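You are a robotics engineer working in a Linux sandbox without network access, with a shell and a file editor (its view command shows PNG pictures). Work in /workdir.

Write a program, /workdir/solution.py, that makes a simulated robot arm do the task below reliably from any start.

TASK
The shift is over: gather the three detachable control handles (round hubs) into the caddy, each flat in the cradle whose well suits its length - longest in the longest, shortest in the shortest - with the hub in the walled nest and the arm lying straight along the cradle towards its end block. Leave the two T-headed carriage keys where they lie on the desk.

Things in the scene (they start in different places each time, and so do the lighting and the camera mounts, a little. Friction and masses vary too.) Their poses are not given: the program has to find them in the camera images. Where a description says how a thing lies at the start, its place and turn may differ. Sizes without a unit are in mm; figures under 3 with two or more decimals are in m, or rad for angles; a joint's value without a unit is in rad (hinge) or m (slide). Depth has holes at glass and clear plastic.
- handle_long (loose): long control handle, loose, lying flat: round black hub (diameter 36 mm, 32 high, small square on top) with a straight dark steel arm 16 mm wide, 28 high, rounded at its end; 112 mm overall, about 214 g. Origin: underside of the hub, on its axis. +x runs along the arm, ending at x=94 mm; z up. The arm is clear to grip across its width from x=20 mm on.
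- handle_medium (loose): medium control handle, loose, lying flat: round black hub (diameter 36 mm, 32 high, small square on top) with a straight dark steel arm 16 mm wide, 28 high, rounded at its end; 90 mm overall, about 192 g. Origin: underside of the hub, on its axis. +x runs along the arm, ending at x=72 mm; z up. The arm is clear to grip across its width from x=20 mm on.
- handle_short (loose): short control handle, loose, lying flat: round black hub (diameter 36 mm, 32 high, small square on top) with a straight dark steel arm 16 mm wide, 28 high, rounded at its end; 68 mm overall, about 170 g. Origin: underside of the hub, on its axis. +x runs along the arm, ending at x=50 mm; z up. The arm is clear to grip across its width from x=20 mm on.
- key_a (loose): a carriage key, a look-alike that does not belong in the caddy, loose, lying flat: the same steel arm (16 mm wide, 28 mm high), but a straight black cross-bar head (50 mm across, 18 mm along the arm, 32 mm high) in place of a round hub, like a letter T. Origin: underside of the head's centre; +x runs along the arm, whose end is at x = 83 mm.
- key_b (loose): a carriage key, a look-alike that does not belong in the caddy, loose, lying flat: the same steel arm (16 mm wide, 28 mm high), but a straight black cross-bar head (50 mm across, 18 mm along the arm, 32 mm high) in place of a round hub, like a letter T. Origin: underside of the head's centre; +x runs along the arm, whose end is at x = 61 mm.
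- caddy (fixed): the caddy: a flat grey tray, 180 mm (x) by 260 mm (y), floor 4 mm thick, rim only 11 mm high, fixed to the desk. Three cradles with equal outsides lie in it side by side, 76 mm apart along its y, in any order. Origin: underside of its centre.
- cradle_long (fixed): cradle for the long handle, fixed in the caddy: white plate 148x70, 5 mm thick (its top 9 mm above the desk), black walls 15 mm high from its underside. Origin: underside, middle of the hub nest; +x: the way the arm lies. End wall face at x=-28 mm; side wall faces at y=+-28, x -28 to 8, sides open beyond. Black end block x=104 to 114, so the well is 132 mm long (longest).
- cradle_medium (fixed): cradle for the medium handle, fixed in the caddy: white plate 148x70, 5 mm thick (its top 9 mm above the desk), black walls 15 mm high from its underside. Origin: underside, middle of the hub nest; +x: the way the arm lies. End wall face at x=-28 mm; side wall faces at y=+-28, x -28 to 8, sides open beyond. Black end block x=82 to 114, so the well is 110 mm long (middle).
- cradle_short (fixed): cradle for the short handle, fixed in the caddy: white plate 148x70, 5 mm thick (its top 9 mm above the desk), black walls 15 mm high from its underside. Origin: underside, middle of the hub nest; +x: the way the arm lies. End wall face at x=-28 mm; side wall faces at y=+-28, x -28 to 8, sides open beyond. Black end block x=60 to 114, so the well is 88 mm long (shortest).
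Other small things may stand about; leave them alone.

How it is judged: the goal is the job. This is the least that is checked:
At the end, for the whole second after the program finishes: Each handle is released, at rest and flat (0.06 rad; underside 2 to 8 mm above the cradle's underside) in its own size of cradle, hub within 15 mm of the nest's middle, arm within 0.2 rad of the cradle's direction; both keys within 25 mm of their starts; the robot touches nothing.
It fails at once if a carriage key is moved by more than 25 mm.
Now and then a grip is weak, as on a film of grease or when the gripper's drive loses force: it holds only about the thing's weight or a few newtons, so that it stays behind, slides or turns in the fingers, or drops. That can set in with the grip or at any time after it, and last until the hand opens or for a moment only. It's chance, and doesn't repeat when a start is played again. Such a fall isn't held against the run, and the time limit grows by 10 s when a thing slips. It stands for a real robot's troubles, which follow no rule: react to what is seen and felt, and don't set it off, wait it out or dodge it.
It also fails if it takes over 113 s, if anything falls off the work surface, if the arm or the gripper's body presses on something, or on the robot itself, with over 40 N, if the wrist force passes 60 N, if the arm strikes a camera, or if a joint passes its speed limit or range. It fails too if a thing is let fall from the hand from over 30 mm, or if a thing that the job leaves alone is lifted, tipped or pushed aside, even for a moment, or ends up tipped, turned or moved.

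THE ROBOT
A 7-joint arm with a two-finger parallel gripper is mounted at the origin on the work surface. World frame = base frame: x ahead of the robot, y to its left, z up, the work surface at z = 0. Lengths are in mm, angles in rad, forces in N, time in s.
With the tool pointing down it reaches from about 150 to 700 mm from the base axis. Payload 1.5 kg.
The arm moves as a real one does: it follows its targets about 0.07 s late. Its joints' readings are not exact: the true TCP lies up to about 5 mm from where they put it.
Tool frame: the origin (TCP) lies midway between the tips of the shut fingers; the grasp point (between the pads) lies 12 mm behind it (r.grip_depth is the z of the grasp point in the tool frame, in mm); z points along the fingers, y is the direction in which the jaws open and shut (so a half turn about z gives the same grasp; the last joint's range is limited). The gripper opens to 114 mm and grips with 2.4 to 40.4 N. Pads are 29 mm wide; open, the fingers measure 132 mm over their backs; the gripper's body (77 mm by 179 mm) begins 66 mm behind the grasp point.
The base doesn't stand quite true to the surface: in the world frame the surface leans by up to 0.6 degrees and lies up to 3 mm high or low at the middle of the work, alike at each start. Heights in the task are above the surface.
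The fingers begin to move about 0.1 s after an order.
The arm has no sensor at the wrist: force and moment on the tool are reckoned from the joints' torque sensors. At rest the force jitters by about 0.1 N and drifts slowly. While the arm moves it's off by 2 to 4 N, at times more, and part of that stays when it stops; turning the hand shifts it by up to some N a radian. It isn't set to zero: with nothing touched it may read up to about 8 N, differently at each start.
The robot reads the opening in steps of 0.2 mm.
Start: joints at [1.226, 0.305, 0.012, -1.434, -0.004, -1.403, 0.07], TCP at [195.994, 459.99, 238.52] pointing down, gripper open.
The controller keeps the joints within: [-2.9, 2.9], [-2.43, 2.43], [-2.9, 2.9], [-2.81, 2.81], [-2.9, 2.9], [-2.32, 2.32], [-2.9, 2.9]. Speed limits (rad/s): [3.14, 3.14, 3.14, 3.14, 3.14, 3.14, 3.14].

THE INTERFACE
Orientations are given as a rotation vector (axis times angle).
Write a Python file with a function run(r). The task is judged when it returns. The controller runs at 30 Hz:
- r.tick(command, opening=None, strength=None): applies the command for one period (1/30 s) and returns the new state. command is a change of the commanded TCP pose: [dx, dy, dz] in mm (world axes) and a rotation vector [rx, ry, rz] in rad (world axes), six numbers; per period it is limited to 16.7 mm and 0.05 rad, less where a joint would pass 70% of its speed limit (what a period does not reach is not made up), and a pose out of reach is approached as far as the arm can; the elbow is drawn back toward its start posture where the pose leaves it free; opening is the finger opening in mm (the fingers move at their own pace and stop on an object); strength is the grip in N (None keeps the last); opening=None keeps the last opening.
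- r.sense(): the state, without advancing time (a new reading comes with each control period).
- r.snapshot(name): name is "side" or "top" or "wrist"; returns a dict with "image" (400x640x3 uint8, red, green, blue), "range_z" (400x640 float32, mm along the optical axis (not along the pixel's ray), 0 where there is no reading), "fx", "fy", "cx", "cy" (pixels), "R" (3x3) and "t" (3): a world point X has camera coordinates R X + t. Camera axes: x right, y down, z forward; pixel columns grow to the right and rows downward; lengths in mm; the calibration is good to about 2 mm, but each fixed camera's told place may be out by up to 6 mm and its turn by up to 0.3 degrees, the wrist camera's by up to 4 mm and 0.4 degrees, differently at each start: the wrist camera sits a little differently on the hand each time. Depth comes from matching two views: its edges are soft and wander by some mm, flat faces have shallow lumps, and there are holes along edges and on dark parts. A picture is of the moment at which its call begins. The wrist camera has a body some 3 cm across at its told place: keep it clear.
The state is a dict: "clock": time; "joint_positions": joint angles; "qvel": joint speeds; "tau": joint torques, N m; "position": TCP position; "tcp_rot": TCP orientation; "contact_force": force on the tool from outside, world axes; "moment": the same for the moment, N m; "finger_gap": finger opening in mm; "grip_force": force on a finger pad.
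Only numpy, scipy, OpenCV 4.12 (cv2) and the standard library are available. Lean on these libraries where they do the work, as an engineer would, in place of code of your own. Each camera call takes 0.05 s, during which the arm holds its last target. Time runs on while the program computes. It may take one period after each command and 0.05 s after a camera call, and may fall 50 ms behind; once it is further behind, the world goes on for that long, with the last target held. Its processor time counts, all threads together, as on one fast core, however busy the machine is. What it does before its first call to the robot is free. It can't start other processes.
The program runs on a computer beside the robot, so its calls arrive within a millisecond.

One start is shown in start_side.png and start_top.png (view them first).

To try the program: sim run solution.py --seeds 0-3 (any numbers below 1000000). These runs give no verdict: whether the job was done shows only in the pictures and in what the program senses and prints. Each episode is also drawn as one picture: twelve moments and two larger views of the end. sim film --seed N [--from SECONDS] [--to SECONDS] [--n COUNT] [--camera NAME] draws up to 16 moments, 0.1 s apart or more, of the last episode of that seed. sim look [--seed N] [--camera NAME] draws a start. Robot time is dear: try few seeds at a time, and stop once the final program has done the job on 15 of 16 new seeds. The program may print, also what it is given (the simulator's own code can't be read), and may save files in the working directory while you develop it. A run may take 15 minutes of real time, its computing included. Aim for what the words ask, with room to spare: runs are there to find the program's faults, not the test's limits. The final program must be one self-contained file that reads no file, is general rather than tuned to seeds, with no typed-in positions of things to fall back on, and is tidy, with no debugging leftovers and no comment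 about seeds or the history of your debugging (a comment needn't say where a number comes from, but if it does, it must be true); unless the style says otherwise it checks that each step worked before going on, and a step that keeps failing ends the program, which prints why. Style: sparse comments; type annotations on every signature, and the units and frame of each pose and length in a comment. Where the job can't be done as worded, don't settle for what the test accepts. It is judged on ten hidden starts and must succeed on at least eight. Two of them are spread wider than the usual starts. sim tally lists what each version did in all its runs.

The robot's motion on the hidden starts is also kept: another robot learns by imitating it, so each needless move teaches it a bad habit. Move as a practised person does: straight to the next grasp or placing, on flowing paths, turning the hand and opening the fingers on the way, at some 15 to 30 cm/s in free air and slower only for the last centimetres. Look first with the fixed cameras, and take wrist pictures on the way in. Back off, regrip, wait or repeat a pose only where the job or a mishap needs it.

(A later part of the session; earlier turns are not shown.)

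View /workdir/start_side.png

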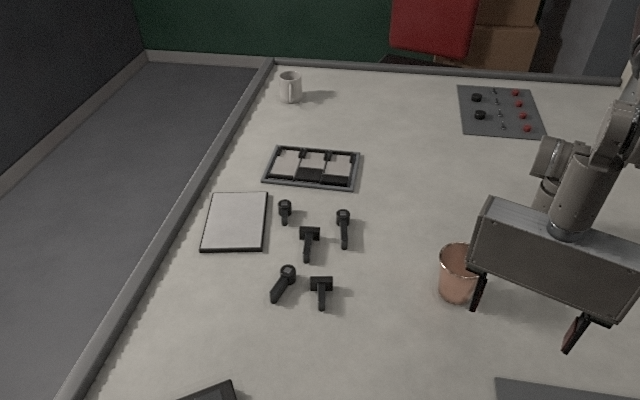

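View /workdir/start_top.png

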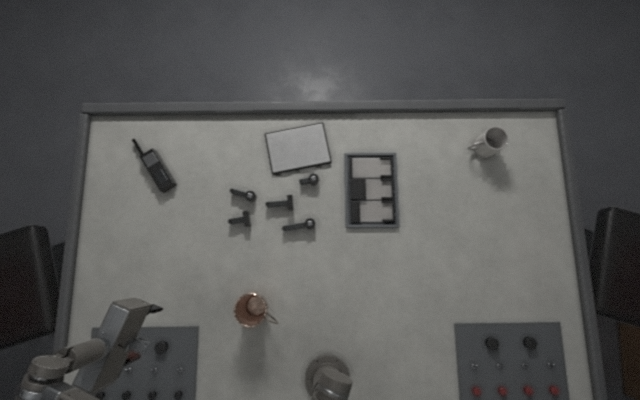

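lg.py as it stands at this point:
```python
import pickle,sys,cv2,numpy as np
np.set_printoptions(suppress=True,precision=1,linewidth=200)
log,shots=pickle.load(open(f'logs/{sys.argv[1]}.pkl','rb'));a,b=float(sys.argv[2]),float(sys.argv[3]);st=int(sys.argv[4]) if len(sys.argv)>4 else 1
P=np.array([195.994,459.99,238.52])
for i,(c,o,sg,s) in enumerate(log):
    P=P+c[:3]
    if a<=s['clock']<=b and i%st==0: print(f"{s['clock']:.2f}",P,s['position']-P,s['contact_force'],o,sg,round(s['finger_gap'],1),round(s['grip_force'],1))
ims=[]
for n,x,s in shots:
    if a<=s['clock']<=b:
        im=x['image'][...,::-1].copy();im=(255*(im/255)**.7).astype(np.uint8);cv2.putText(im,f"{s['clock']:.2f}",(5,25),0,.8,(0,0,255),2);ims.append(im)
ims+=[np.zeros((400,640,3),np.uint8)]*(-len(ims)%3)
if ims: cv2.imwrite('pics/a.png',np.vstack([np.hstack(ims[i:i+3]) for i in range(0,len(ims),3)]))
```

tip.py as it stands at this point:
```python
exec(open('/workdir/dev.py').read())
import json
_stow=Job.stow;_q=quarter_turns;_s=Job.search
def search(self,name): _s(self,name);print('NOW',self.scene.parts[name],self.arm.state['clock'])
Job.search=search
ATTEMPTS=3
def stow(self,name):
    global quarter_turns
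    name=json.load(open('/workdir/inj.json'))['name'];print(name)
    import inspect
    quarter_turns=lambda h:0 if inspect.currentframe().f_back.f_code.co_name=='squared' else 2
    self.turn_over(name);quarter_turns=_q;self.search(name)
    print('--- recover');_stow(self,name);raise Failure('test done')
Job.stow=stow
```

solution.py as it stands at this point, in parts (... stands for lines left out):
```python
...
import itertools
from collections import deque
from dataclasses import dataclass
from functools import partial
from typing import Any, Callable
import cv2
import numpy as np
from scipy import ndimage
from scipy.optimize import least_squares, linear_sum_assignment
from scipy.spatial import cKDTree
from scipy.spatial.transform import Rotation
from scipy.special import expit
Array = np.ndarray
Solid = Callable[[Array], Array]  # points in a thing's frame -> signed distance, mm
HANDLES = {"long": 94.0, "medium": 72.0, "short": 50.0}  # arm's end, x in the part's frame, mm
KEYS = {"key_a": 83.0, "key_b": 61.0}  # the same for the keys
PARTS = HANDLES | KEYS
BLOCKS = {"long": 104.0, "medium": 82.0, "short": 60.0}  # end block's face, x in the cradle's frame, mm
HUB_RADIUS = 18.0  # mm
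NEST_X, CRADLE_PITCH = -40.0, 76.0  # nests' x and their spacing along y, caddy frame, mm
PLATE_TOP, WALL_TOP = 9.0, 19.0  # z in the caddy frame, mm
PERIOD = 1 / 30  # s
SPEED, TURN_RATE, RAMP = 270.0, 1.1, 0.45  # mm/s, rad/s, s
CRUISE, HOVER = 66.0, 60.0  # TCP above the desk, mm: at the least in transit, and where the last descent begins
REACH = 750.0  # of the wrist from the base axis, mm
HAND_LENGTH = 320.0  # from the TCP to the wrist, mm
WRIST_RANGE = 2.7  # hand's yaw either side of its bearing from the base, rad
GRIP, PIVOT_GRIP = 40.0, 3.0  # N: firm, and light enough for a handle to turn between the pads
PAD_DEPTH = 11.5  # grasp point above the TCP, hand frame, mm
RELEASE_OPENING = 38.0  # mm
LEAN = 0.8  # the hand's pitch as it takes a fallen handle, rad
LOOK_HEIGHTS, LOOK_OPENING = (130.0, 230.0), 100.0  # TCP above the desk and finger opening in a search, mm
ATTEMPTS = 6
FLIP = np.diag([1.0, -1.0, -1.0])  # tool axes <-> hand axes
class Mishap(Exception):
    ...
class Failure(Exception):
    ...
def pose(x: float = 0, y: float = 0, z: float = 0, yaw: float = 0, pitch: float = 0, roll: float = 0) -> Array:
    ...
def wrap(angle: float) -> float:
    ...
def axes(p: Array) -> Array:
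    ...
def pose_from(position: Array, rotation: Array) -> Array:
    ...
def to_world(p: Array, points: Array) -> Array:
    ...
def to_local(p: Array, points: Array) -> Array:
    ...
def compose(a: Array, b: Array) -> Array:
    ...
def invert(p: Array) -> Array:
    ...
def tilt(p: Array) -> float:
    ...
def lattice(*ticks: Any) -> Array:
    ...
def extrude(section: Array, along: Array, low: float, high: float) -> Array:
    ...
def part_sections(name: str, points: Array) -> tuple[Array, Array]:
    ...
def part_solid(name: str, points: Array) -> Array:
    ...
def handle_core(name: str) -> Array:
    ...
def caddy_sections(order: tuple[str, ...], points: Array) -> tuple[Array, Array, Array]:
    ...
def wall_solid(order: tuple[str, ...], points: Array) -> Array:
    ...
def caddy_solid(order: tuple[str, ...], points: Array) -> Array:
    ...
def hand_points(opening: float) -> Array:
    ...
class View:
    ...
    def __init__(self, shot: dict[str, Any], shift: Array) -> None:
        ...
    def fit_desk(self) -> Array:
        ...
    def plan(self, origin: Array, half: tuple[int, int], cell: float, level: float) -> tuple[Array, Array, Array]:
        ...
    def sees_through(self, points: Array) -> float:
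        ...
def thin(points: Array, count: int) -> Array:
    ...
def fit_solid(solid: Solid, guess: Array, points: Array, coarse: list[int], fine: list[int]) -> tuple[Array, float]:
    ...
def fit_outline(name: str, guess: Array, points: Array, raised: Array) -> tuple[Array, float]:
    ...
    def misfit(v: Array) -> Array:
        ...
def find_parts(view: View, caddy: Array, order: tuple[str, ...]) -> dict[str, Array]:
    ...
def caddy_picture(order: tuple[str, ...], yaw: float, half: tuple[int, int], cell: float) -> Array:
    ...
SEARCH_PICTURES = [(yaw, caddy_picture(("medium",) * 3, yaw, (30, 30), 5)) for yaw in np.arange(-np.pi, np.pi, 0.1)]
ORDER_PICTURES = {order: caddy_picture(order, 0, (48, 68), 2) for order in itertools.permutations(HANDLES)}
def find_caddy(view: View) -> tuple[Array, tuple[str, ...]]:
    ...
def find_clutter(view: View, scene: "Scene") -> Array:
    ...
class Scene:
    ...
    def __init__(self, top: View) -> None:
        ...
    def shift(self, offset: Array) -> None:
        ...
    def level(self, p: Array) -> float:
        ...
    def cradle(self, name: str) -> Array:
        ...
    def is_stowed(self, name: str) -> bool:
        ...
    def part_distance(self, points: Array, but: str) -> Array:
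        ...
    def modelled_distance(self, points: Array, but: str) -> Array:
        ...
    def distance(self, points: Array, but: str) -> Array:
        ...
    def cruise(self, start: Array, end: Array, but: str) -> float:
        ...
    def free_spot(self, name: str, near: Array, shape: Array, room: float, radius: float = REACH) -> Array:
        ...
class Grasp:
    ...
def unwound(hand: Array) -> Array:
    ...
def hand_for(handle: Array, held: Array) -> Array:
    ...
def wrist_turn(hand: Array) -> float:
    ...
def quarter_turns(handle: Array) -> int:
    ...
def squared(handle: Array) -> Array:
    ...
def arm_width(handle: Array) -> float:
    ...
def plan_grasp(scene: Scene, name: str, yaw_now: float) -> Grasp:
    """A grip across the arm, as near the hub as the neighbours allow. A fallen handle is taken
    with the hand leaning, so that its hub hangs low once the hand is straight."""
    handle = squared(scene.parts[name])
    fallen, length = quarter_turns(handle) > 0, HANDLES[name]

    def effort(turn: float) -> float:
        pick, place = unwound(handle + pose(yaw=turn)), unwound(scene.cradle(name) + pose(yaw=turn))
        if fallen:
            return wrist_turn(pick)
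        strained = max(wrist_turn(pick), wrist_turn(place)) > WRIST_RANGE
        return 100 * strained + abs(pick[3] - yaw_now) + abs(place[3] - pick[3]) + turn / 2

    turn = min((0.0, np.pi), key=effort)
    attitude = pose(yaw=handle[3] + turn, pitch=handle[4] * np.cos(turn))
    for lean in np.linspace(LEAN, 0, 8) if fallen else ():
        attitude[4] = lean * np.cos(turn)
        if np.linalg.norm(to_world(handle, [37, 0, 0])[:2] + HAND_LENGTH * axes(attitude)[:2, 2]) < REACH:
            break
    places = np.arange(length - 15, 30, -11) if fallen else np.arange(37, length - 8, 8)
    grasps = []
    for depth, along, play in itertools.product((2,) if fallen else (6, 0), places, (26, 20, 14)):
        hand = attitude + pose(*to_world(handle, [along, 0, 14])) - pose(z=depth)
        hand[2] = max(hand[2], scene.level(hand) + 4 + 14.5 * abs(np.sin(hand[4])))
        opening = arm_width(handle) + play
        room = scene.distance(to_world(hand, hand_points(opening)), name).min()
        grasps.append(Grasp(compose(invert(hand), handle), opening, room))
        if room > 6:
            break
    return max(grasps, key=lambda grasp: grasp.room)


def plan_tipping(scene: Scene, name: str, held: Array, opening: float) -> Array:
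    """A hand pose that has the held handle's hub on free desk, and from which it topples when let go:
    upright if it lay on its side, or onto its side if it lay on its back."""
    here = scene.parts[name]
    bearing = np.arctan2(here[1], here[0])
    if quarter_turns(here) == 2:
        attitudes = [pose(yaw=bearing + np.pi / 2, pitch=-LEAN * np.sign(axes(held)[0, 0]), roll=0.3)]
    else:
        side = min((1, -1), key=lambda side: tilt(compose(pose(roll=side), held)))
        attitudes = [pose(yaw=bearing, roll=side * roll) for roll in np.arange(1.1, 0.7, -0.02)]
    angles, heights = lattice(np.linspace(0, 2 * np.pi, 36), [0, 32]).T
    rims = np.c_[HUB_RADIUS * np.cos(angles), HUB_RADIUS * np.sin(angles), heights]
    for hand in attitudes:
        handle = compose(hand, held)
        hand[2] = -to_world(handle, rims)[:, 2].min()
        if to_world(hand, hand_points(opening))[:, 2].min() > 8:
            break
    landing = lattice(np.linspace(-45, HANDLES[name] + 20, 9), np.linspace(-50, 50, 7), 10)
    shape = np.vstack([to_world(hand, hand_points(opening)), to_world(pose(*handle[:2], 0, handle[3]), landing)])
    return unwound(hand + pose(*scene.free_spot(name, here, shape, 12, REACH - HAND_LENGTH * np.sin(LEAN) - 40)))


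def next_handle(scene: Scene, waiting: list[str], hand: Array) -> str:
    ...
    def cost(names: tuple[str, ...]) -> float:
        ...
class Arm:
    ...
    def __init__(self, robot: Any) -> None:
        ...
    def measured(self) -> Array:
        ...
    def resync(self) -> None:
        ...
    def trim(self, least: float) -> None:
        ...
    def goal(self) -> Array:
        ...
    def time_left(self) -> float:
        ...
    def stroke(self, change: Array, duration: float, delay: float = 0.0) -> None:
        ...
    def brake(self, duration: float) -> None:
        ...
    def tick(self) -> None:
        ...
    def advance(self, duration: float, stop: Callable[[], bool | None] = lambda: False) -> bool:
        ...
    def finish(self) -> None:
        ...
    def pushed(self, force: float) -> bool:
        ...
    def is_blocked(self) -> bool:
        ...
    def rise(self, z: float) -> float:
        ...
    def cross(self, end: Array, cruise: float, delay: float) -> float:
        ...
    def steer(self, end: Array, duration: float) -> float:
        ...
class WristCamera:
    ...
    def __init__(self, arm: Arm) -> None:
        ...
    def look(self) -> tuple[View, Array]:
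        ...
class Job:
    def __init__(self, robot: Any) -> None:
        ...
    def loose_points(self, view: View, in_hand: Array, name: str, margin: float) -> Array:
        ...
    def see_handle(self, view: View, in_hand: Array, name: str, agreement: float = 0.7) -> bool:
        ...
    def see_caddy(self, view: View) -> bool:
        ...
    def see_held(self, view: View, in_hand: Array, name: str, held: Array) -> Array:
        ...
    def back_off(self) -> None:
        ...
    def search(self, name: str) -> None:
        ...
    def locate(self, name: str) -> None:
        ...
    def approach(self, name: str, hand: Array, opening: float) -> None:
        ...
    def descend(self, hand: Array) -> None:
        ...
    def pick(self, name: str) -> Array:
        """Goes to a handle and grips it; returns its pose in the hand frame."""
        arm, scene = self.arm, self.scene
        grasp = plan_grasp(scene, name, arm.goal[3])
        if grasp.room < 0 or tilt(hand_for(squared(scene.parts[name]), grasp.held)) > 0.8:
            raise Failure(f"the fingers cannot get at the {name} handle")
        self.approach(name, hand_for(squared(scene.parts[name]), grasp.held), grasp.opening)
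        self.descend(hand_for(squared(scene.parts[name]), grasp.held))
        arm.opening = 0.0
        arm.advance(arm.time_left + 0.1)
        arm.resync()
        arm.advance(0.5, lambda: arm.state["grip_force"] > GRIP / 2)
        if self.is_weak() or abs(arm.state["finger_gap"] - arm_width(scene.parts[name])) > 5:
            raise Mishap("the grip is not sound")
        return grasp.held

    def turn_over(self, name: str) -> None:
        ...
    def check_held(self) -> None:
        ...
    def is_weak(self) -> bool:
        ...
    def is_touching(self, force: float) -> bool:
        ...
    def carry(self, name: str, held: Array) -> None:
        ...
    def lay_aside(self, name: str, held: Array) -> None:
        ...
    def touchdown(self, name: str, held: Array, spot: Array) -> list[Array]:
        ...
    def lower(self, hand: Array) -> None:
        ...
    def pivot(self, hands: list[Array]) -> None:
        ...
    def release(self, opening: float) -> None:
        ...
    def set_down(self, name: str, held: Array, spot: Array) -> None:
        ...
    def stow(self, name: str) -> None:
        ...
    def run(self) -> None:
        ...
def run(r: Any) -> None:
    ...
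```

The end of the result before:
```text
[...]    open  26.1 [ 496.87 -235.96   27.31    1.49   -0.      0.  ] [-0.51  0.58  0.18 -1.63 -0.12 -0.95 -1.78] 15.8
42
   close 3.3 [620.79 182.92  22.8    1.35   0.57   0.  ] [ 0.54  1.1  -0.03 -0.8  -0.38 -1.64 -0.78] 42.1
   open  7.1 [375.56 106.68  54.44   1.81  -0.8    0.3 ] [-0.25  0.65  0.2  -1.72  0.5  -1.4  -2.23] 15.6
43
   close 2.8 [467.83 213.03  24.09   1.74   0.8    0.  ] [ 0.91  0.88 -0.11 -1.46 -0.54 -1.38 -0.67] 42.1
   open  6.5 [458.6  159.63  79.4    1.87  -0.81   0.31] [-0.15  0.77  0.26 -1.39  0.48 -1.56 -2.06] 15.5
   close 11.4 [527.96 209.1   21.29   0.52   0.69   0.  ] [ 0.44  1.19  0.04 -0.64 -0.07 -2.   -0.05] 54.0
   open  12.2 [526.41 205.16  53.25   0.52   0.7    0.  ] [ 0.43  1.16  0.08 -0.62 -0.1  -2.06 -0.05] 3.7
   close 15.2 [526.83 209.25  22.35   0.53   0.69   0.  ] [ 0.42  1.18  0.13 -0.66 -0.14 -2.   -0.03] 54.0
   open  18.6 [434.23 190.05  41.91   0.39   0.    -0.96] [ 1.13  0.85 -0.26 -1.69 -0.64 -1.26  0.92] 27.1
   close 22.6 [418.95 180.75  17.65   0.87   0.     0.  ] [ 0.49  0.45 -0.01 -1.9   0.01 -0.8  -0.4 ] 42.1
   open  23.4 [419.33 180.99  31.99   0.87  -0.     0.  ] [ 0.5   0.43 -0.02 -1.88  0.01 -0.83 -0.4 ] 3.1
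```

```bash
cd /workdir; python3 lg.py 43 11.8 12.2; python3 lg.py 43 23 23.4; python3 - <<'E'
s=open('solution.py').read()
def rep(a,b):
    global s
    assert s.count(a)==1,(a,s.count(a));s=s.replace(a,b)
def sect(a,b,new):
    global s
    i=s.index(a);j=s.index(b,i);s=s[:i]+new+s[j:]
sect("    attitude = pose(yaw=handle[3] + turn","        hand[2] = max(hand[2]",'''    if fallen:
        pitches, depths, places = np.linspace(LEAN, 0, 8), [2], np.arange(length - 15, 30, -22)
    else:
        pitches, depths, places = [handle[4]], [6, 0], np.arange(37, length - 8, 8)
    grasps = []
    for pitch, depth, along, play in itertools.product(pitches, depths, places, (26, 20, 14)):
        hand = pose(*to_world(handle, [along, 0, 14]) - [0, 0, depth], handle[3] + turn, pitch * np.cos(turn))
        if fallen and pitch > 0 and np.linalg.norm(to_world(hand, [0, 0, HAND_LENGTH])[:2]) > REACH:
            continue
''')
rep('''    shape = np.vstack([to_world(hand''','''    if quarter_turns(here) == 2 or tilt(pose(*arm_goal)) < 0:
        pass
    shape = np.vstack([to_world(hand''') if False else None
rep('''    shape = np.vstack([to_world(hand''','''    if quarter_turns(here) == 2 or abs(held[4]) < LEAN / 2:  # it will lie on its side: leave room to lean over it
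        landing = np.vstack([landing, lattice(HANDLES[name] + np.arange(20, 131, 22), np.arange(-110, 111, 22), 30)])
    shape = np.vstack([to_world(hand''')
open('solution.py','w').write(s)
E
sed -i 's/^ATTEMPTS=3/ATTEMPTS=4/' tip.py
echo '{"name":"long"}' > inj.json; sim run tip.py --seeds 5-5 | grep -v '   fit'; echo '{"name":"short"}' > inj.json; sim run tip.py --seeds 7-7 | grep -v '   fit'
```

```text
11.82 [528.4 206.2  17.8] [-0.1 -0.7 -1.5] [-3.2 -3.5 -2.1] 0.0 40.0 27.4 39.8
11.85 [528.4 206.2  18.9] [-0.1 -0.6 -2.7] [-3.2 -3.7 -1.9] 0.0 40.0 27.4 39.8
11.88 [528.4 206.2  21.1] [-0.1 -0.7 -4.9] [-3.1 -3.6 -1.6] 0.0 40.0 27.4 39.8
11.92 [528.4 206.2  24.4] [-0.4 -0.4 -8.1] [-4.  -4.3 -4.8] 0.0 40.0 27.4 29.9
11.95 [528.4 206.2  29. ] [ -0.7  -0.3 -11.9] [-1.8 -3.  -5.9] 0.0 40.0 27.9 9.5
11.98 [528.4 206.2  34.8] [ -1.7  -0.7 -14.9] [-1.5 -1.8 -5.4] 0.0 40.0 27.9 5.8
12.02 [528.4 206.2  41.5] [ -2.7  -1.  -17.1] [-3.7 -3.9 -5.3] 0.0 40.0 27.5 5.1
12.05 [528.4 206.2  49. ] [ -2.8  -1.1 -18.8] [-2.2 -2.2 -4.1] 0.0 40.0 22.0 0.0
12.08 [528.4 206.2  56.8] [ -2.6  -1.1 -19.4] [-3.  -2.5 -2.5] 0.0 40.0 14.5 0.0
12.12 [528.3 206.2  64.6] [ -2.2  -1.  -19.4] [-3.5 -1.8 -2. ] 0.0 40.0 7.5 0.0
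12.15 [528.1 206.2  71.7] [ -1.6  -1.  -18.5] [-1.1 -2.1 -2.7] 38.0 40.0 3.7 0.0
12.18 [527.9 206.1  78.2] [ -1.3  -1.1 -17.1] [-0.8 -1.7 -0.8] 38.0 40.0 1.8 0.0
23.02 [419.2 180.4  13.6] [-0.  -0.1 -0.5] [-3.  -2.4 -2.2] 0.0 40.0 15.8 40.0
23.05 [419.2 180.4  14.8] [-0.  -0.1 -1.7] [-3.  -2.3 -2.5] 0.0 40.0 15.8 40.0
23.08 [419.2 180.4  17. ] [-0.3 -0.2 -3.8] [-1.9 -1.8 -3.3] 0.0 40.0 15.8 40.0
23.12 [419.2 180.4  20.3] [-1.3 -0.6 -7.1] [-1.3 -1.9 -4.2] 0.0 40.0 15.8 30.0
23.15 [419.2 180.4  24.8] [ -3.1  -1.4 -10.6] [-1.6 -1.2 -4.7] 0.0 40.0 16.0 9.5
23.23 [419.2 180.4  29.4] [-4.4 -2.1 -8.8] [-3.4 -1.  -2.3] 0.0 40.0 16.0 4.2
23.27 [419.2 180.4  32.1] [-3.2 -1.4 -9.3] [-2.8 -1.  -2.6] 0.0 40.0 16.0 4.1
23.30 [419.2 180.4  32.9] [-2.2 -0.9 -6.8] [-1.6 -2.1 -2.5] 0.0 40.0 16.0 4.1
23.38 [419.2 180.4  32.9] [-0.2  0.3 -1.5] [-2.6 -1.  -2.5] 0.0 40.0 6.2 0.0
seed 5: ran (34.08 s, 0.17 s of it while the program computed)
  peaks (forces smoothed over 0.04 s; joint_speed as a share of its limit): {'wrist_N': 8.41, 'joint_speed': 0.42}
  printed:
    long
    NOW [418.97 291.26  20.07   0.39   0.11   1.57] 8.475
    --- recover
    The long handle is not upright: turning it over.
    The long handle, at 12.2 s: it is not in the fingers.
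    NOW [418.18 290.19  20.59   0.38   0.12   1.56] 12.3583
    The long handle is not upright: turning it over.
    NOW [373.46 262.9   20.41   1.2    0.11   1.58] 19.2917
    The long handle is not upright: turning it over.
    NOW [330.43 215.99   2.64   1.29   0.     0.  ] 27.3917
    Stopped: test done.
    /workdir/logs/44.pkl 32.725
seed 5 drawn, picture: /workdir/pics/film_58_5.png
1 run
seed 7: ran (10.91 s, 0.21 s of it while the program computed)
  peaks (forces smoothed over 0.04 s; joint_speed as a share of its limit): {'wrist_N': 3.65, 'joint_speed': 0.38}
  printed:
    short
    NOW [401.89 291.19  23.52   0.58   0.23   1.57] 9.4667
    --- recover
    The short handle is not upright: turning it over.
    Stopped: the fingers cannot get at the short handle.
    /workdir/logs/45.pkl 9.4667
seed 7 drawn, picture: /workdir/pics/film_59_7.png
1 run
```

```bash
cd /workdir; sed -i 's/if grasp.room < 0 or tilt(hand_for(squared(scene.parts\[name\]), grasp.held)) > 0.8:/if grasp.room < 0 or abs(scene.parts[name][4]) > 0.9:/' solution.py; sim run tip.py --seeds 7-7 | grep -v '   fit'; sed -n '/^class Scene/,$p' solution.py
```

```text
seed 7: ran (10.91 s, 0.21 s of it while the program computed)
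  peaks (forces smoothed over 0.04 s; joint_speed as a share of its limit): {'wrist_N': 3.66, 'joint_speed': 0.39}
  printed:
    short
    NOW [403.38 289.48  23.64   0.52   0.23   1.58] 9.475
    --- recover
    The short handle is not upright: turning it over.
    Stopped: the fingers cannot get at the short handle.
    /workdir/logs/46.pkl 9.475
seed 7 drawn, picture: /workdir/pics/film_60_7.png
1 run
class Scene:
    """What is known of the desk; every pose and point is in the world frame, mm."""

    def __init__(self, top: View) -> None:
        self.desk = top.desk.copy()
        self.caddy, self.order = find_caddy(top)
        self.parts = find_parts(top, self.caddy, self.order)
        missing = [name for name in HANDLES if name not in self.parts]
        if missing:
            raise Failure(f"the top camera does not show these handles: {missing}")
        self.clutter = cKDTree(find_clutter(top, self))

    def shift(self, offset: Array) -> None:
        for p in (self.caddy, *self.parts.values()):
            p[:3] += offset
        self.desk[2] += offset[2]
        self.clutter = cKDTree(self.clutter.data + offset)

    def level(self, p: Array) -> float:
        return float(self.desk @ [p[0], p[1], 1])

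    def cradle(self, name: str) -> Array:
        """The pose of a handle that lies as it should."""
        return compose(self.caddy, pose(NEST_X, (self.order.index(name) - 1) * CRADLE_PITCH, PLATE_TOP))

    def is_stowed(self, name: str) -> bool:
        error = compose(invert(self.cradle(name)), self.parts[name])
        return np.hypot(*error[:2]) < 11 and abs(error[2]) < 4 and abs(error[3]) < 0.13 and tilt(error) < 0.05

    def part_distance(self, points: Array, but: str) -> Array:
        return np.min([part_solid(name, to_local(p, points)) for name, p in self.parts.items() if name != but], 0)

    def modelled_distance(self, points: Array, but: str) -> Array:
        return np.minimum(self.part_distance(points, but), caddy_solid(self.order, to_local(self.caddy, points)))

    def distance(self, points: Array, but: str) -> Array:
        """From each point to the nearest thing on the desk but the named part, mm."""
        return np.minimum(self.modelled_distance(points, but), self.clutter.query(points, distance_upper_bound=80)[0])

    def cruise(self, start: Array, end: Array, but: str) -> float:
        """World z, mm, at which the TCP can cross between two poses. Over things that are to be
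        left alone it leaves room for a handle that has swung down in the fingers."""
        path = cKDTree(np.linspace(start[:2], end[:2], 30))
        tops = [self.clutter.data + [0, 0, 50], [[*end[:2], self.level(end) + CRUISE]]]
        for name, p in self.parts.items():
            if name != but:
                spine = to_world(p, lattice(np.linspace(0, PARTS[name], 5), 0, 16))
                tops.append(spine + [0, 0, 70 if name in KEYS else 48])
        tops = np.vstack(tops)
        return tops[path.query(tops[:, :2], distance_upper_bound=65)[0] < 65, 2].max()

    def free_spot(self, name: str, near: Array, shape: Array, room: float, radius: float = REACH) -> Array:
        """The nearest point on the desk about which a shape (offsets in world axes, mm) has room, mm,
        if it can be within a radius, mm, of the base axis."""
        spots = lattice(np.arange(-300, 301, 20), np.arange(-300, 301, 20)) + near[:2]
        spots = spots[(np.linalg.norm(spots, axis=1) < REACH - 80) & (spots[:, 0] > 300)]
        beyond = np.maximum(np.linalg.norm(spots, axis=1) - radius, 0)
        spots = spots[np.argsort(np.linalg.norm(spots - near[:2], axis=1) + 3 * beyond)]
        for spot in np.c_[spots, spots @ self.desk[:2] + self.desk[2]]:
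            if self.distance(spot + shape, name).min() > room:
                return spot
        raise Failure(f"there is no room on the desk to put the {name} handle down")


@dataclass
class Grasp:
    held: Array  # the handle's pose in the hand frame
    opening: float  # mm
    room: float  # between the hand and the nearest other thing, mm


def unwound(hand: Array) -> Array:
    """The same hand pose with its yaw counted from the middle of the last joint's range."""
    bearing = np.arctan2(hand[1], hand[0])
    return np.r_[hand[:3], bearing + wrap(hand[3] - bearing), hand[4:]]


def hand_for(handle: Array, held: Array) -> Array:
    return unwound(compose(handle, invert(held)))


def wrist_turn(hand: Array) -> float:
    return abs(wrap(hand[3] - np.arctan2(hand[1], hand[0])))


def quarter_turns(handle: Array) -> int:
    """How a handle lies: 0 upright, 1 or 3 on a side, 2 on its back."""
    return round(handle[5] / (np.pi / 2)) % 4


def squared(handle: Array) -> Array:
    """The pose with the tilts taken out that the closing fingers will take out, or will not notice."""
    turned = pose(yaw=handle[3], pitch=handle[4] * (abs(handle[4]) > 0.06), roll=quarter_turns(handle) * np.pi / 2)
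    turned[:3] = to_world(handle, [37, 0, 14]) - to_world(turned, [37, 0, 14])
    return turned


def arm_width(handle: Array) -> float:
    """Across the arm as it lies, mm."""
    return 28.0 if quarter_turns(handle) % 2 else 16.0


def plan_grasp(scene: Scene, name: str, yaw_now: float) -> Grasp:
    """A grip across the arm, as near the hub as the neighbours allow. A fallen handle is taken
    with the hand leaning, so that its hub hangs low once the hand is straight."""
    handle = squared(scene.parts[name])
    fallen, length = quarter_turns(handle) > 0, HANDLES[name]

    def effort(turn: float) -> float:
        pick, place = unwound(handle + pose(yaw=turn)), unwound(scene.cradle(name) + pose(yaw=turn))
        if fallen:
            return wrist_turn(pick)
        strained = max(wrist_turn(pick), wrist_turn(place)) > WRIST_RANGE
        return 100 * strained + abs(pick[3] - yaw_now) + abs(place[3] - pick[3]) + turn / 2

    turn = min((0.0, np.pi), key=effort)
    if fallen:
        pitches, depths, places = np.linspace(LEAN, 0, 8), [2], np.arange(length - 15, 30, -22)
    else:
        pitches, depths, places = [handle[4]], [6, 0], np.arange(37, length - 8, 8)
    grasps = []
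    for pitch, depth, along, play in itertools.product(pitches, depths, places, (26, 20, 14)):
        hand = pose(*to_world(handle, [along, 0, 14]) - [0, 0, depth], handle[3] + turn, pitch * np.cos(turn))
        if fallen and pitch > 0 and np.linalg.norm(to_world(hand, [0, 0, HAND_LENGTH])[:2]) > REACH:
            continue
        hand[2] = max(hand[2], scene.level(hand) + 4 + 14.5 * abs(np.sin(hand[4])))
        opening = arm_width(handle) + play
        room = scene.distance(to_world(hand, hand_points(opening)), name).min()
        grasps.append(Grasp(compose(invert(hand), handle), opening, room))
        if room > 6:
            break
    return max(grasps, key=lambda grasp: grasp.room)


def plan_tipping(scene: Scene, name: str, held: Array, opening: float) -> Array:
    """A hand pose that has the held handle's hub on free desk, and from which it topples when let go:
    upright if it lay on its side, or onto its side if it lay on its back."""
    here = scene.parts[name]
    bearing = np.arctan2(here[1], here[0])
    if quarter_turns(here) == 2:
        attitudes = [pose(yaw=bearing + np.pi / 2, pitch=-LEAN * np.sign(axes(held)[0, 0]), roll=0.3)]
    else:
        side = min((1, -1), key=lambda side: tilt(compose(pose(roll=side), held)))
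        attitudes = [pose(yaw=bearing, roll=side * roll) for roll in np.arange(1.1, 0.7, -0.02)]
    angles, heights = lattice(np.linspace(0, 2 * np.pi, 36), [0, 32]).T
    rims = np.c_[HUB_RADIUS * np.cos(angles), HUB_RADIUS * np.sin(angles), heights]
    for hand in attitudes:
        handle = compose(hand, held)
        hand[2] = -to_world(handle, rims)[:, 2].min()
        if to_world(hand, hand_points(opening))[:, 2].min() > 8:
            break
    landing = lattice(np.linspace(-45, HANDLES[name] + 20, 9), np.linspace(-50, 50, 7), 10)
    if quarter_turns(here) == 2 or abs(held[4]) < LEAN / 2:  # it will lie on its side: leave room to lean over it
        landing = np.vstack([landing, lattice(HANDLES[name] + np.arange(20, 131, 22), np.arange(-110, 111, 22), 30)])
    shape = np.vstack([to_world(hand, hand_points(opening)), to_world(pose(*handle[:2], 0, handle[3]), landing)])
    return unwound(hand + pose(*scene.free_spot(name, here, shape, 12, REACH - HAND_LENGTH * np.sin(LEAN) - 40)))


def next_handle(scene: Scene, waiting: list[str], hand: Array) -> str:
    """The first of the shortest round, leaving hemmed-in handles for later."""
    cramped = {name: max(0.0, 8 - plan_grasp(scene, name, hand[3]).room) for name in waiting}

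    def cost(names: tuple[str, ...]) -> float:
        stops = [hand[:2]] + [p[:2] for name in names for p in (scene.parts[name], scene.cradle(name))]
        return np.linalg.norm(np.diff(stops, axis=0), axis=1).sum() + 200 * cramped[names[0]]

    return min(itertools.permutations(waiting), key=cost)[0]


# ---------------------------------------------------------------- motion

class Arm:
    """Moves the hand along a sum of smooth strokes, which may overlap and be added on the way."""

    def __init__(self, robot: Any) -> None:
        self.robot = robot
        self.state = robot.tick(np.zeros(6))
        self.opening, self.strength = self.state["finger_gap"], GRIP
        self.steps = np.zeros((0, 6))  # the change of pose in each coming period
        self.target = self.measured()  # the commanded hand pose
        self.past = deque([self.target] * 3, 3)  # the arm follows two periods late, so it is at the first of these
        self.lifts: list[float] = []  # recent upward forces on the hand, N

    def measured(self) -> Array:
        state = self.robot.sense()
        return unwound(pose_from(state["position"], Rotation.from_rotvec(state["tcp_rot"]).as_matrix() @ FLIP))

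    def resync(self) -> None:
        """With the arm at rest and free, its measured pose is the commanded one."""
        self.target = self.measured()
        self.past.extend([self.target] * 3)

    def trim(self, least: float) -> None:
        """Steers out what the arm has not followed, if that is more than least, mm; height has 3 mm more leeway."""
        error = self.measured() - self.past[0]
        error[2] *= abs(error[2]) > least + 3
        if np.linalg.norm(error[:3]) > least:
            self.target = self.target + error
            self.past.extend([past + error for past in self.past])
            self.stroke(-error, 0.25 + np.linalg.norm(error[:3]) / 100)

    @property
    def goal(self) -> Array:
        return self.target + self.steps.sum(0)

    @property
    def time_left(self) -> float:
        return len(self.steps) * PERIOD

    def stroke(self, change: Array, duration: float, delay: float = 0.0) -> None:
        first, count = round(delay / PERIOD), max(round(duration / PERIOD), 2)
        time = (np.arange(count) + 0.5) * PERIOD
        rate = 1 - np.cos(np.pi * np.minimum(np.minimum(time, time[::-1]) / min(RAMP, duration / 2), 1))
        self.steps = np.pad(self.steps, ((0, max(0, first + count - len(self.steps))), (0, 0)))
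        self.steps[first:first + count] += np.outer(rate / rate.sum(), change)

    def brake(self, duration: float) -> None:
        fading = (1 + np.cos(np.linspace(0, np.pi, round(duration / PERIOD) + 2)[1:-1])) / 2
        self.steps = np.outer(fading, self.steps[:1].sum(0))

    def tick(self) -> None:
        target = self.target + self.steps[:1].sum(0)
        turn = Rotation.from_matrix(axes(target) @ axes(self.target).T).as_rotvec()
        self.state = self.robot.tick(np.r_[target[:3] - self.target[:3], turn], self.opening, self.strength)
        self.target, self.steps = target, self.steps[1:]
        self.past.append(target)
        self.lifts = self.lifts[-11:] + [self.state["contact_force"][2]]

    def advance(self, duration: float, stop: Callable[[], bool | None] = lambda: False) -> bool:
        """Runs for a time; true if it was cut short."""
        for _ in range(round(duration / PERIOD)):
            self.tick()
            if stop():
                return True
        return False

    def finish(self) -> None:
        self.advance(self.time_left)

    def pushed(self, force: float) -> bool:
        return len(self.lifts) > 4 and min(self.lifts[-2:]) - np.median(self.lifts[:-3]) > force

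    def is_blocked(self) -> bool:
        return self.pushed(8)

    def rise(self, z: float) -> float:
        """Starts up to a world z, mm, unless already higher; returns the time until the hand may cross."""
        height = z - self.goal[2]
        if height < 1:
            return 0.0
        duration = max(0.4 + height / 300, 0.45)
        self.stroke(pose(z=height), duration)
        return duration * (0.35 + 9 / (height + 10))

    def cross(self, end: Array, cruise: float, delay: float) -> float:
        """Starts over to a hand pose, at cruise (world z, mm) until nearly there; returns the time to get over it."""
        change = end - self.goal
        drop = min(cruise - self.goal[2], 0.0)
        duration = RAMP + max(np.linalg.norm([*change[:2], drop]) / SPEED, np.linalg.norm(change[3:]) / TURN_RATE)
        self.stroke(np.r_[change[:2], drop, change[3:]], duration, delay)
        last = change[2] - drop
        self.stroke(pose(z=last), 0.6 + abs(last) / 300, delay + duration - 0.4)
        return delay + duration

    def steer(self, end: Array, duration: float) -> float:
        """Starts to line up over a hand pose and to go down to it; returns the time to line up."""
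        self.trim(10)
        change = end - self.goal
        lining_up = max(0.35, np.hypot(*change[:2]) / 50, abs(change[3:]).max() / 0.5)
        self.stroke(np.r_[change[:2], 0, change[3:]], lining_up)
        self.stroke(pose(z=change[2]), duration, lining_up - 0.3)
        return lining_up


class WristCamera:
    """The wrist camera, with its told place corrected by where it sees the open fingers."""

    def __init__(self, arm: Arm) -> None:
        self.arm = arm
        hand = arm.measured()
        view = View(arm.robot.snapshot("wrist"), np.zeros(3))
        x, y, z = to_local(hand, view.points).T
        half = arm.state["finger_gap"] / 2
        pads = (z > 15) & (z < 42) & (abs(abs(y) - half) < 16) & (abs(x) < 22)
        faces = [np.median(y[pads & (abs(x) < 7) & (side * y > 0)]) for side in (-1, 1)]
        front = np.median(x[pads & (abs(abs(y - np.mean(faces)) - half - 5) < 2)])
        self.shift = np.clip(np.nan_to_num([13 - front, -np.mean(faces), 0]), -6, 6)  # hand frame, mm
        self.rotation = view.rotation @ axes(hand)  # hand axes -> camera axes
        self.eye = to_local(hand, view.eye) + self.shift  # hand frame, mm

    def look(self) -> tuple[View, Array]:
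        """A picture, and its points in the hand frame, mm."""
        shot = self.arm.robot.snapshot("wrist")
        hand_axes = np.asarray(shot["R"]).T @ self.rotation
< truncated lines 306-319 >
...float) -> Array:
        """World points, mm, on neither the desk, the hand nor anything known but the named handle."""
        x, y, z = in_hand.T
        fingers = (abs(x) < 22) & (abs(y) > self.arm.state["finger_gap"] / 2 - 4) & (z > -12)
        points = thin(view.points[(view.heights > 7) & (view.heights < 75) & (z < 40) & ~fingers], 9000)
        points = points[self.scene.modelled_distance(points, name) > margin]
        return points[self.scene.clutter.query(points, distance_upper_bound=8)[0] > 8]

    def see_handle(self, view: View, in_hand: Array, name: str, agreement: float = 0.7) -> bool:
        """Corrects the pose of a handle that lies about where it is thought to."""
        guess, solid = self.scene.parts[name], partial(part_solid, name)
        points = self.loose_points(view, in_hand, name, 3)
        distance = solid(to_local(guess, points))
        points = points[(distance < 20) & (distance < self.scene.modelled_distance(points, name))]
        found, share = fit_solid(solid, guess, points, [0, 1, 3], [0, 1, 2, 3, 4, 5])
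        share -= view.sees_through(to_world(found, handle_core(name)))
        if share > agreement:
            self.scene.parts[name] = pose_from(found[:3], axes(found))
        return share > agreement

    def see_caddy(self, view: View) -> bool:
        scene = self.scene
        points = thin(view.points[abs(view.heights - WALL_TOP + 0.5) < 3.5], 2500)
        solid = partial(wall_solid, scene.order)
        points = points[(solid(to_local(scene.caddy, points)) < 15) & (scene.part_distance(points, "") > 6)]
        found, share = fit_solid(solid, scene.caddy, points, [0, 1, 3], [0, 1, 2, 3])
        if share > 0.7:
            scene.caddy = found
        return share > 0.7

    def see_held(self, view: View, in_hand: Array, name: str, held: Array) -> Array:
        """The handle's pose in the hand frame, from a slice between the fingers."""
        x, y, z = in_hand.T
        between = (abs(y) < 4) & (abs(x) < 85) & (abs(z - 5) < 70) & (view.heights > 5)
        points = in_hand[between][self.scene.modelled_distance(view.points[between], name) > 5]
        solid, pads = partial(part_solid, name), pose(z=PAD_DEPTH)
        best = fit_solid(solid, held, points, [0, 2, 4], [0, 2, 4])
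        for swing in (0.5, 1.0, 1.5) if best[1] < 0.85 else ():
            swung = to_world(pose(z=PAD_DEPTH, pitch=-swing * np.cos(held[3])), to_local(pads, held[:3]))
            fit = fit_solid(solid, pose(*swung, held[3], held[4] - swing), points, [0, 2, 4], [0, 2, 4])
            best = max(best, fit, key=lambda f: f[1])
        if best[1] < 0.5:
            raise Mishap("it is not seen in the hand")
        return best[0]

    def back_off(self) -> None:
        arm = self.arm
        arm.brake(0.2)
        if arm.opening < RELEASE_OPENING:
            if arm.state["finger_gap"] > 12:
                self.release(arm.state["finger_gap"] + 22)
            arm.opening = max(arm.opening, RELEASE_OPENING)

    def search(self, name: str) -> None:
        """Rises until it finds a handle, wherever and however it has come to lie."""
        arm, solid = self.arm, partial(part_solid, name)
        if np.linalg.norm(arm.goal[:3] - self.scene.parts[name][:3]) < 80:
            arm.rise(self.scene.level(arm.goal) + HOVER + 8)
            arm.finish()
            if self.see_handle(*self.camera.look(), name, 0.9):
                return
        for height in LOOK_HEIGHTS:
            delay = arm.rise(self.scene.level(arm.goal) + height)
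            if tilt(arm.goal) > 0.1:
                arm.stroke(np.r_[0, 0, 0, 0, -arm.goal[4:]], RAMP + tilt(arm.goal) / TURN_RATE, delay)
            arm.advance(delay)
            arm.opening = LOOK_OPENING
            arm.finish()
            view, in_hand = self.camera.look()
            points = self.loose_points(view, in_hand, name, 5)
            if len(points) < 40:
                continue
            cells = ((points[:, :2] - points[:, :2].min(0)) / 4).astype(int)
            counts = np.zeros(cells.max(0) + 1)
            np.add.at(counts, tuple(cells.T), 1)
            labels = ndimage.label(ndimage.maximum_filter(counts > 1, 2))[0][tuple(cells.T)]
            points = points[labels == np.argmax(np.bincount(labels, labels > 0))]
            centre = points.mean(0)
            along = np.linalg.svd(points - centre, full_matrices=False)[2][0]
            fits = []
            for turn, roll in itertools.product((0, np.pi), np.arange(4) * np.pi / 2):
                guess = pose(yaw=np.arctan2(along[1], along[0]) + turn, roll=roll)
                guess[:3] = centre - [0, 0, 12] - to_world(guess, [HANDLES[name] / 2 - 14, 0, 15])
                found, share = fit_solid(solid, guess, points, [0, 1, 2, 3, 4], [0, 1, 2, 3, 4, 5])
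                share -= view.sees_through(to_world(found, handle_core(name)))
                fits.append((share - np.minimum(abs(solid(to_local(found, points))), 3).mean() / 3, found, share))
            _, found, share = max(fits, key=lambda fit: fit[0])
            if share > 0.7:
                self.scene.parts[name] = pose_from(found[:3], axes(found))
                return
        raise Failure(f"the {name} handle cannot be found again")

    def locate(self, name: str) -> None:
        """Takes the close look before a grasp; the first also brings the top camera's scene into line."""
        scene = self.scene
        view, in_hand = self.camera.look()
        expected = scene.parts[name]
        scene.shift(np.array([0, 0, view.desk @ [*expected[:2], 1] - scene.level(expected)]))
        if not self.see_handle(view, in_hand, name):
            raise Mishap("it is not where it was seen")
        if not self.aligned:
            seen = scene.parts[name].copy()
            scene.shift(np.r_[seen[:2] - expected[:2], 0])
            scene.parts[name], self.aligned = seen, True

    def approach(self, name: str, hand: Array, opening: float) -> None:
        """Brings the empty hand nearly over a pose and takes a close look at the handle."""
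        arm = self.arm
        near = np.linalg.norm(hand[:2] - arm.goal[:2]) < 40
        cruise = hand[2] + HOVER if near else self.scene.cruise(arm.goal, hand, "")
        delay = arm.rise(cruise)
        arrival = arm.cross(np.r_[hand[:2], max(self.scene.level(hand) + HOVER, hand[2] + 40), hand[3:]], cruise, delay)
        arm.advance(delay)
        arm.opening, arm.strength = opening, GRIP
        arm.advance(arrival - delay - 0.17)
        self.locate(name)

    def descend(self, hand: Array) -> None:
        """Takes the empty hand all but the last of the way down to a pose."""
        arm = self.arm
        blocked = arm.advance(arm.steer(hand, 0.8) + 0.07, arm.is_blocked)
        arm.trim(2)
        if blocked or arm.advance(arm.time_left - 0.17, arm.is_blocked):
            arm.brake(0.0)
            raise Mishap("the fingers met something on the way down")

    def pick(self, name: str) -> Array:
        """Goes to a handle and grips it; returns its pose in the hand frame."""
        arm, scene = self.arm, self.scene
        grasp = plan_grasp(scene, name, arm.goal[3])
        if grasp.room < 0 or abs(scene.parts[name][4]) > 0.9:
            raise Failure(f"the fingers cannot get at the {name} handle")
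        self.approach(name, hand_for(squared(scene.parts[name]), grasp.held), grasp.opening)
        self.descend(hand_for(squared(scene.parts[name]), grasp.held))
        arm.opening = 0.0
        arm.advance(arm.time_left + 0.1)
        arm.resync()
        arm.advance(0.5, lambda: arm.state["grip_force"] > GRIP / 2)
        if self.is_weak() or abs(arm.state["finger_gap"] - arm_width(scene.parts[name])) > 5:
            raise Mishap("the grip is not sound")
        return grasp.held

    def turn_over(self, name: str) -> None:
        """Turns a fallen handle a quarter turn towards upright."""
        arm, scene = self.arm, self.scene
        opening = arm_width(scene.parts[name]) + 16
        hand = plan_tipping(scene, name, self.pick(name), opening)
        cruise = max(scene.cruise(arm.goal, hand, name) + 25, hand[2] + 45)
        arm.cross(hand + pose(z=40), cruise, arm.rise(cruise))
        arm.advance(arm.time_left - 0.1, self.check_held)
        arm.trim(4)
        self.lower(hand)
        self.release(opening)
        back = axes(arm.goal)[:, 2] * 55
        arm.stroke(pose(*back), 0.8)
        arm.stroke(pose(z=scene.level(hand) + LOOK_HEIGHTS[0] - arm.goal[2]), 0.9, 0.5)
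        arm.stroke(np.r_[-back[:2], 0, 0, -arm.goal[4:]], 1.4, 0.8)
        arm.advance(1.0)
        arm.opening = LOOK_OPENING
        arm.finish()

    def check_held(self) -> None:
        if self.arm.state["finger_gap"] < 12:
            raise Mishap("it is not in the fingers")

    def is_weak(self) -> bool:
        self.check_held()
        return self.arm.state["grip_force"] < GRIP / 3

    def is_touching(self, force: float) -> bool:
        self.check_held()
        return self.arm.pushed(force)

    def carry(self, name: str, held: Array) -> None:
        """Takes the gripped handle to its cradle, or lays it down nearby if it slips."""
        arm, scene = self.arm, self.scene
        cruise = scene.cruise(arm.goal, scene.cradle(name), name)
        delay = arm.rise(cruise)
        weak = arm.advance(delay, self.is_weak)
        seen = self.see_held(*self.camera.look(), name, held)
        if weak or abs(seen[4] - held[4]) > 0.12 or abs(seen[2] - held[2]) > 7:
            arm.brake(0.1)
            arm.finish()
            self.set_down(name, self.see_held(*self.camera.look(), name, seen), squared(scene.parts[name]))
            raise Mishap("it slipped as it was lifted")
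        hand = hand_for(scene.cradle(name), seen)
        arrival = arm.cross(hand + pose(z=HOVER - 17), cruise, 0.0)
        if arm.advance(arrival - 0.17, self.is_weak):
            arm.brake(0.25)
            arm.finish()
        view, in_hand = self.camera.look()
        seen = self.see_held(view, in_hand, name, seen)
        if np.linalg.norm(arm.target[:2] - hand[:2]) > 40 or abs(seen[4]) > 0.6:
            self.lay_aside(name, seen)
            raise Mishap("it slipped on the way")
        if not self.see_caddy(view):
            self.lay_aside(name, seen)
            raise Mishap("the wrist camera does not show the caddy")
        self.set_down(name, seen, scene.cradle(name))

    def lay_aside(self, name: str, held: Array) -> None:
        arm = self.arm
        arm.brake(0.2)
        hanging = compose(arm.goal, pose(held[0], 0, 0, held[3]))
        spine = to_world(pose(z=12, yaw=hanging[3]), lattice(np.linspace(-25, HANDLES[name], 8), 0, 0))
        spot = pose(*self.scene.free_spot(name, hanging, spine, 38), hanging[3])
        hand = self.touchdown(name, held, spot)[0]
        if np.linalg.norm(hand[:2] - arm.goal[:2]) > 30:
            cruise = self.scene.cruise(arm.goal, hand, name)
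            arm.cross(np.r_[hand[:2], cruise, hand[3:]], cruise, arm.rise(cruise))
            arm.advance(arm.time_left, self.check_held)
            held = self.see_held(*self.camera.look(), name, held)
        self.set_down(name, held, spot)

    def touchdown(self, name: str, held: Array, spot: Array) -> list[Array]:
        """Hand poses from first touch until the handle lies flat at a spot; one that has swung
        in the fingers is lowered about its lowest edge."""
        if abs(held[4]) < 0.2 and not self.is_weak():
            return [hand_for(spot, held)]
        edge = np.array([-HUB_RADIUS if held[4] < 0 else HANDLES[name], 0, 0])  # handle frame, mm
        pads = to_local(held, [0, 0, PAD_DEPTH])
        poses = []
        for pitch in np.linspace(held[4], 0, 2 + int(abs(held[4]) / 0.3)):
            point = to_world(spot, edge + to_world(pose(pitch=pitch), pads - edge))
            height = max(point[2] - PAD_DEPTH, spot[2] + 3)
            poses.append(unwound(pose(point[0], point[1], height, spot[3] - held[3])))
        return poses

    def lower(self, hand: Array) -> None:
        """Goes down towards a hand pose until the held handle touches."""
        arm = self.arm
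        arm.steer(hand + pose(z=4), 0.45 + abs(arm.goal[2] - hand[2]) / 150)
        brisk = arm.time_left - 0.25
        arm.stroke(pose(z=-9), 0.75, brisk - 0.1)
        if (arm.advance(brisk, partial(self.is_touching, 8))
                or arm.advance(arm.time_left, partial(self.is_touching, 3.5))):
            arm.brake(0.0)
            arm.stroke(pose(z=arm.measured()[2] - arm.target[2] - 0.5), 0.15)

    def pivot(self, hands: list[Array]) -> None:
        """Leads the lightly held handle through a row of hand poses, while its hub stays put."""
        self.arm.strength = PIVOT_GRIP
        for index, hand in enumerate(hands):
            self.arm.stroke(hand - self.arm.goal, 0.5, 0.25 * index)
        self.arm.advance(self.arm.time_left, self.check_held)

    def release(self, opening: float) -> None:
        self.arm.opening = opening
        self.arm.advance(0.8, lambda: self.arm.state["finger_gap"] > opening - 6)

    def set_down(self, name: str, held: Array, spot: Array) -> None:
        first, *arc = self.touchdown(name, held, spot)
        self.lower(first)
        if arc:
            self.pivot(arc)
        self.release(RELEASE_OPENING)
        self.scene.parts[name] = spot

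    def stow(self, name: str) -> None:
        for _ in range(ATTEMPTS):
            try:
                if quarter_turns(self.scene.parts[name]):
                    print(f"The {name} handle is not upright: turning it over.")
                    self.turn_over(name)
                else:
                    self.carry(name, self.pick(name))
                    if not (self.see_handle(*self.camera.look(), name) and self.scene.is_stowed(name)):
                        raise Mishap("it does not lie properly in its cradle")
                    return
            except Mishap as mishap:
                print(f"The {name} handle, at {self.arm.state['clock']:.1f} s: {mishap}.")
                self.back_off()
            self.search(name)
            if self.scene.is_stowed(name):
                return
        raise Failure(f"the {name} handle is not in its cradle after {ATTEMPTS} attempts")

    def run(self) -> None:
        arm, scene = self.arm, self.scene
        while waiting := [name for name in HANDLES if not scene.is_stowed(name)]:
            name = next_handle(scene, waiting, arm.goal)
            self.stow(name)
            error = compose(invert(scene.cradle(name)), scene.parts[name])
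            print(f"{name} handle stowed: hub {np.hypot(*error[:2]):.1f} mm from the nest's middle, "
                  f"turned {error[3]:.3f} rad, tilted {tilt(error):.3f} rad")
        arm.rise(scene.level(arm.goal) + CRUISE)
        arm.finish()


def run(r: Any) -> None:
    try:
        Job(r).run()
    except Failure as failure:
        print(f"Stopped: {failure}.")
    else:
        print("All three handles lie in their cradles.")
```

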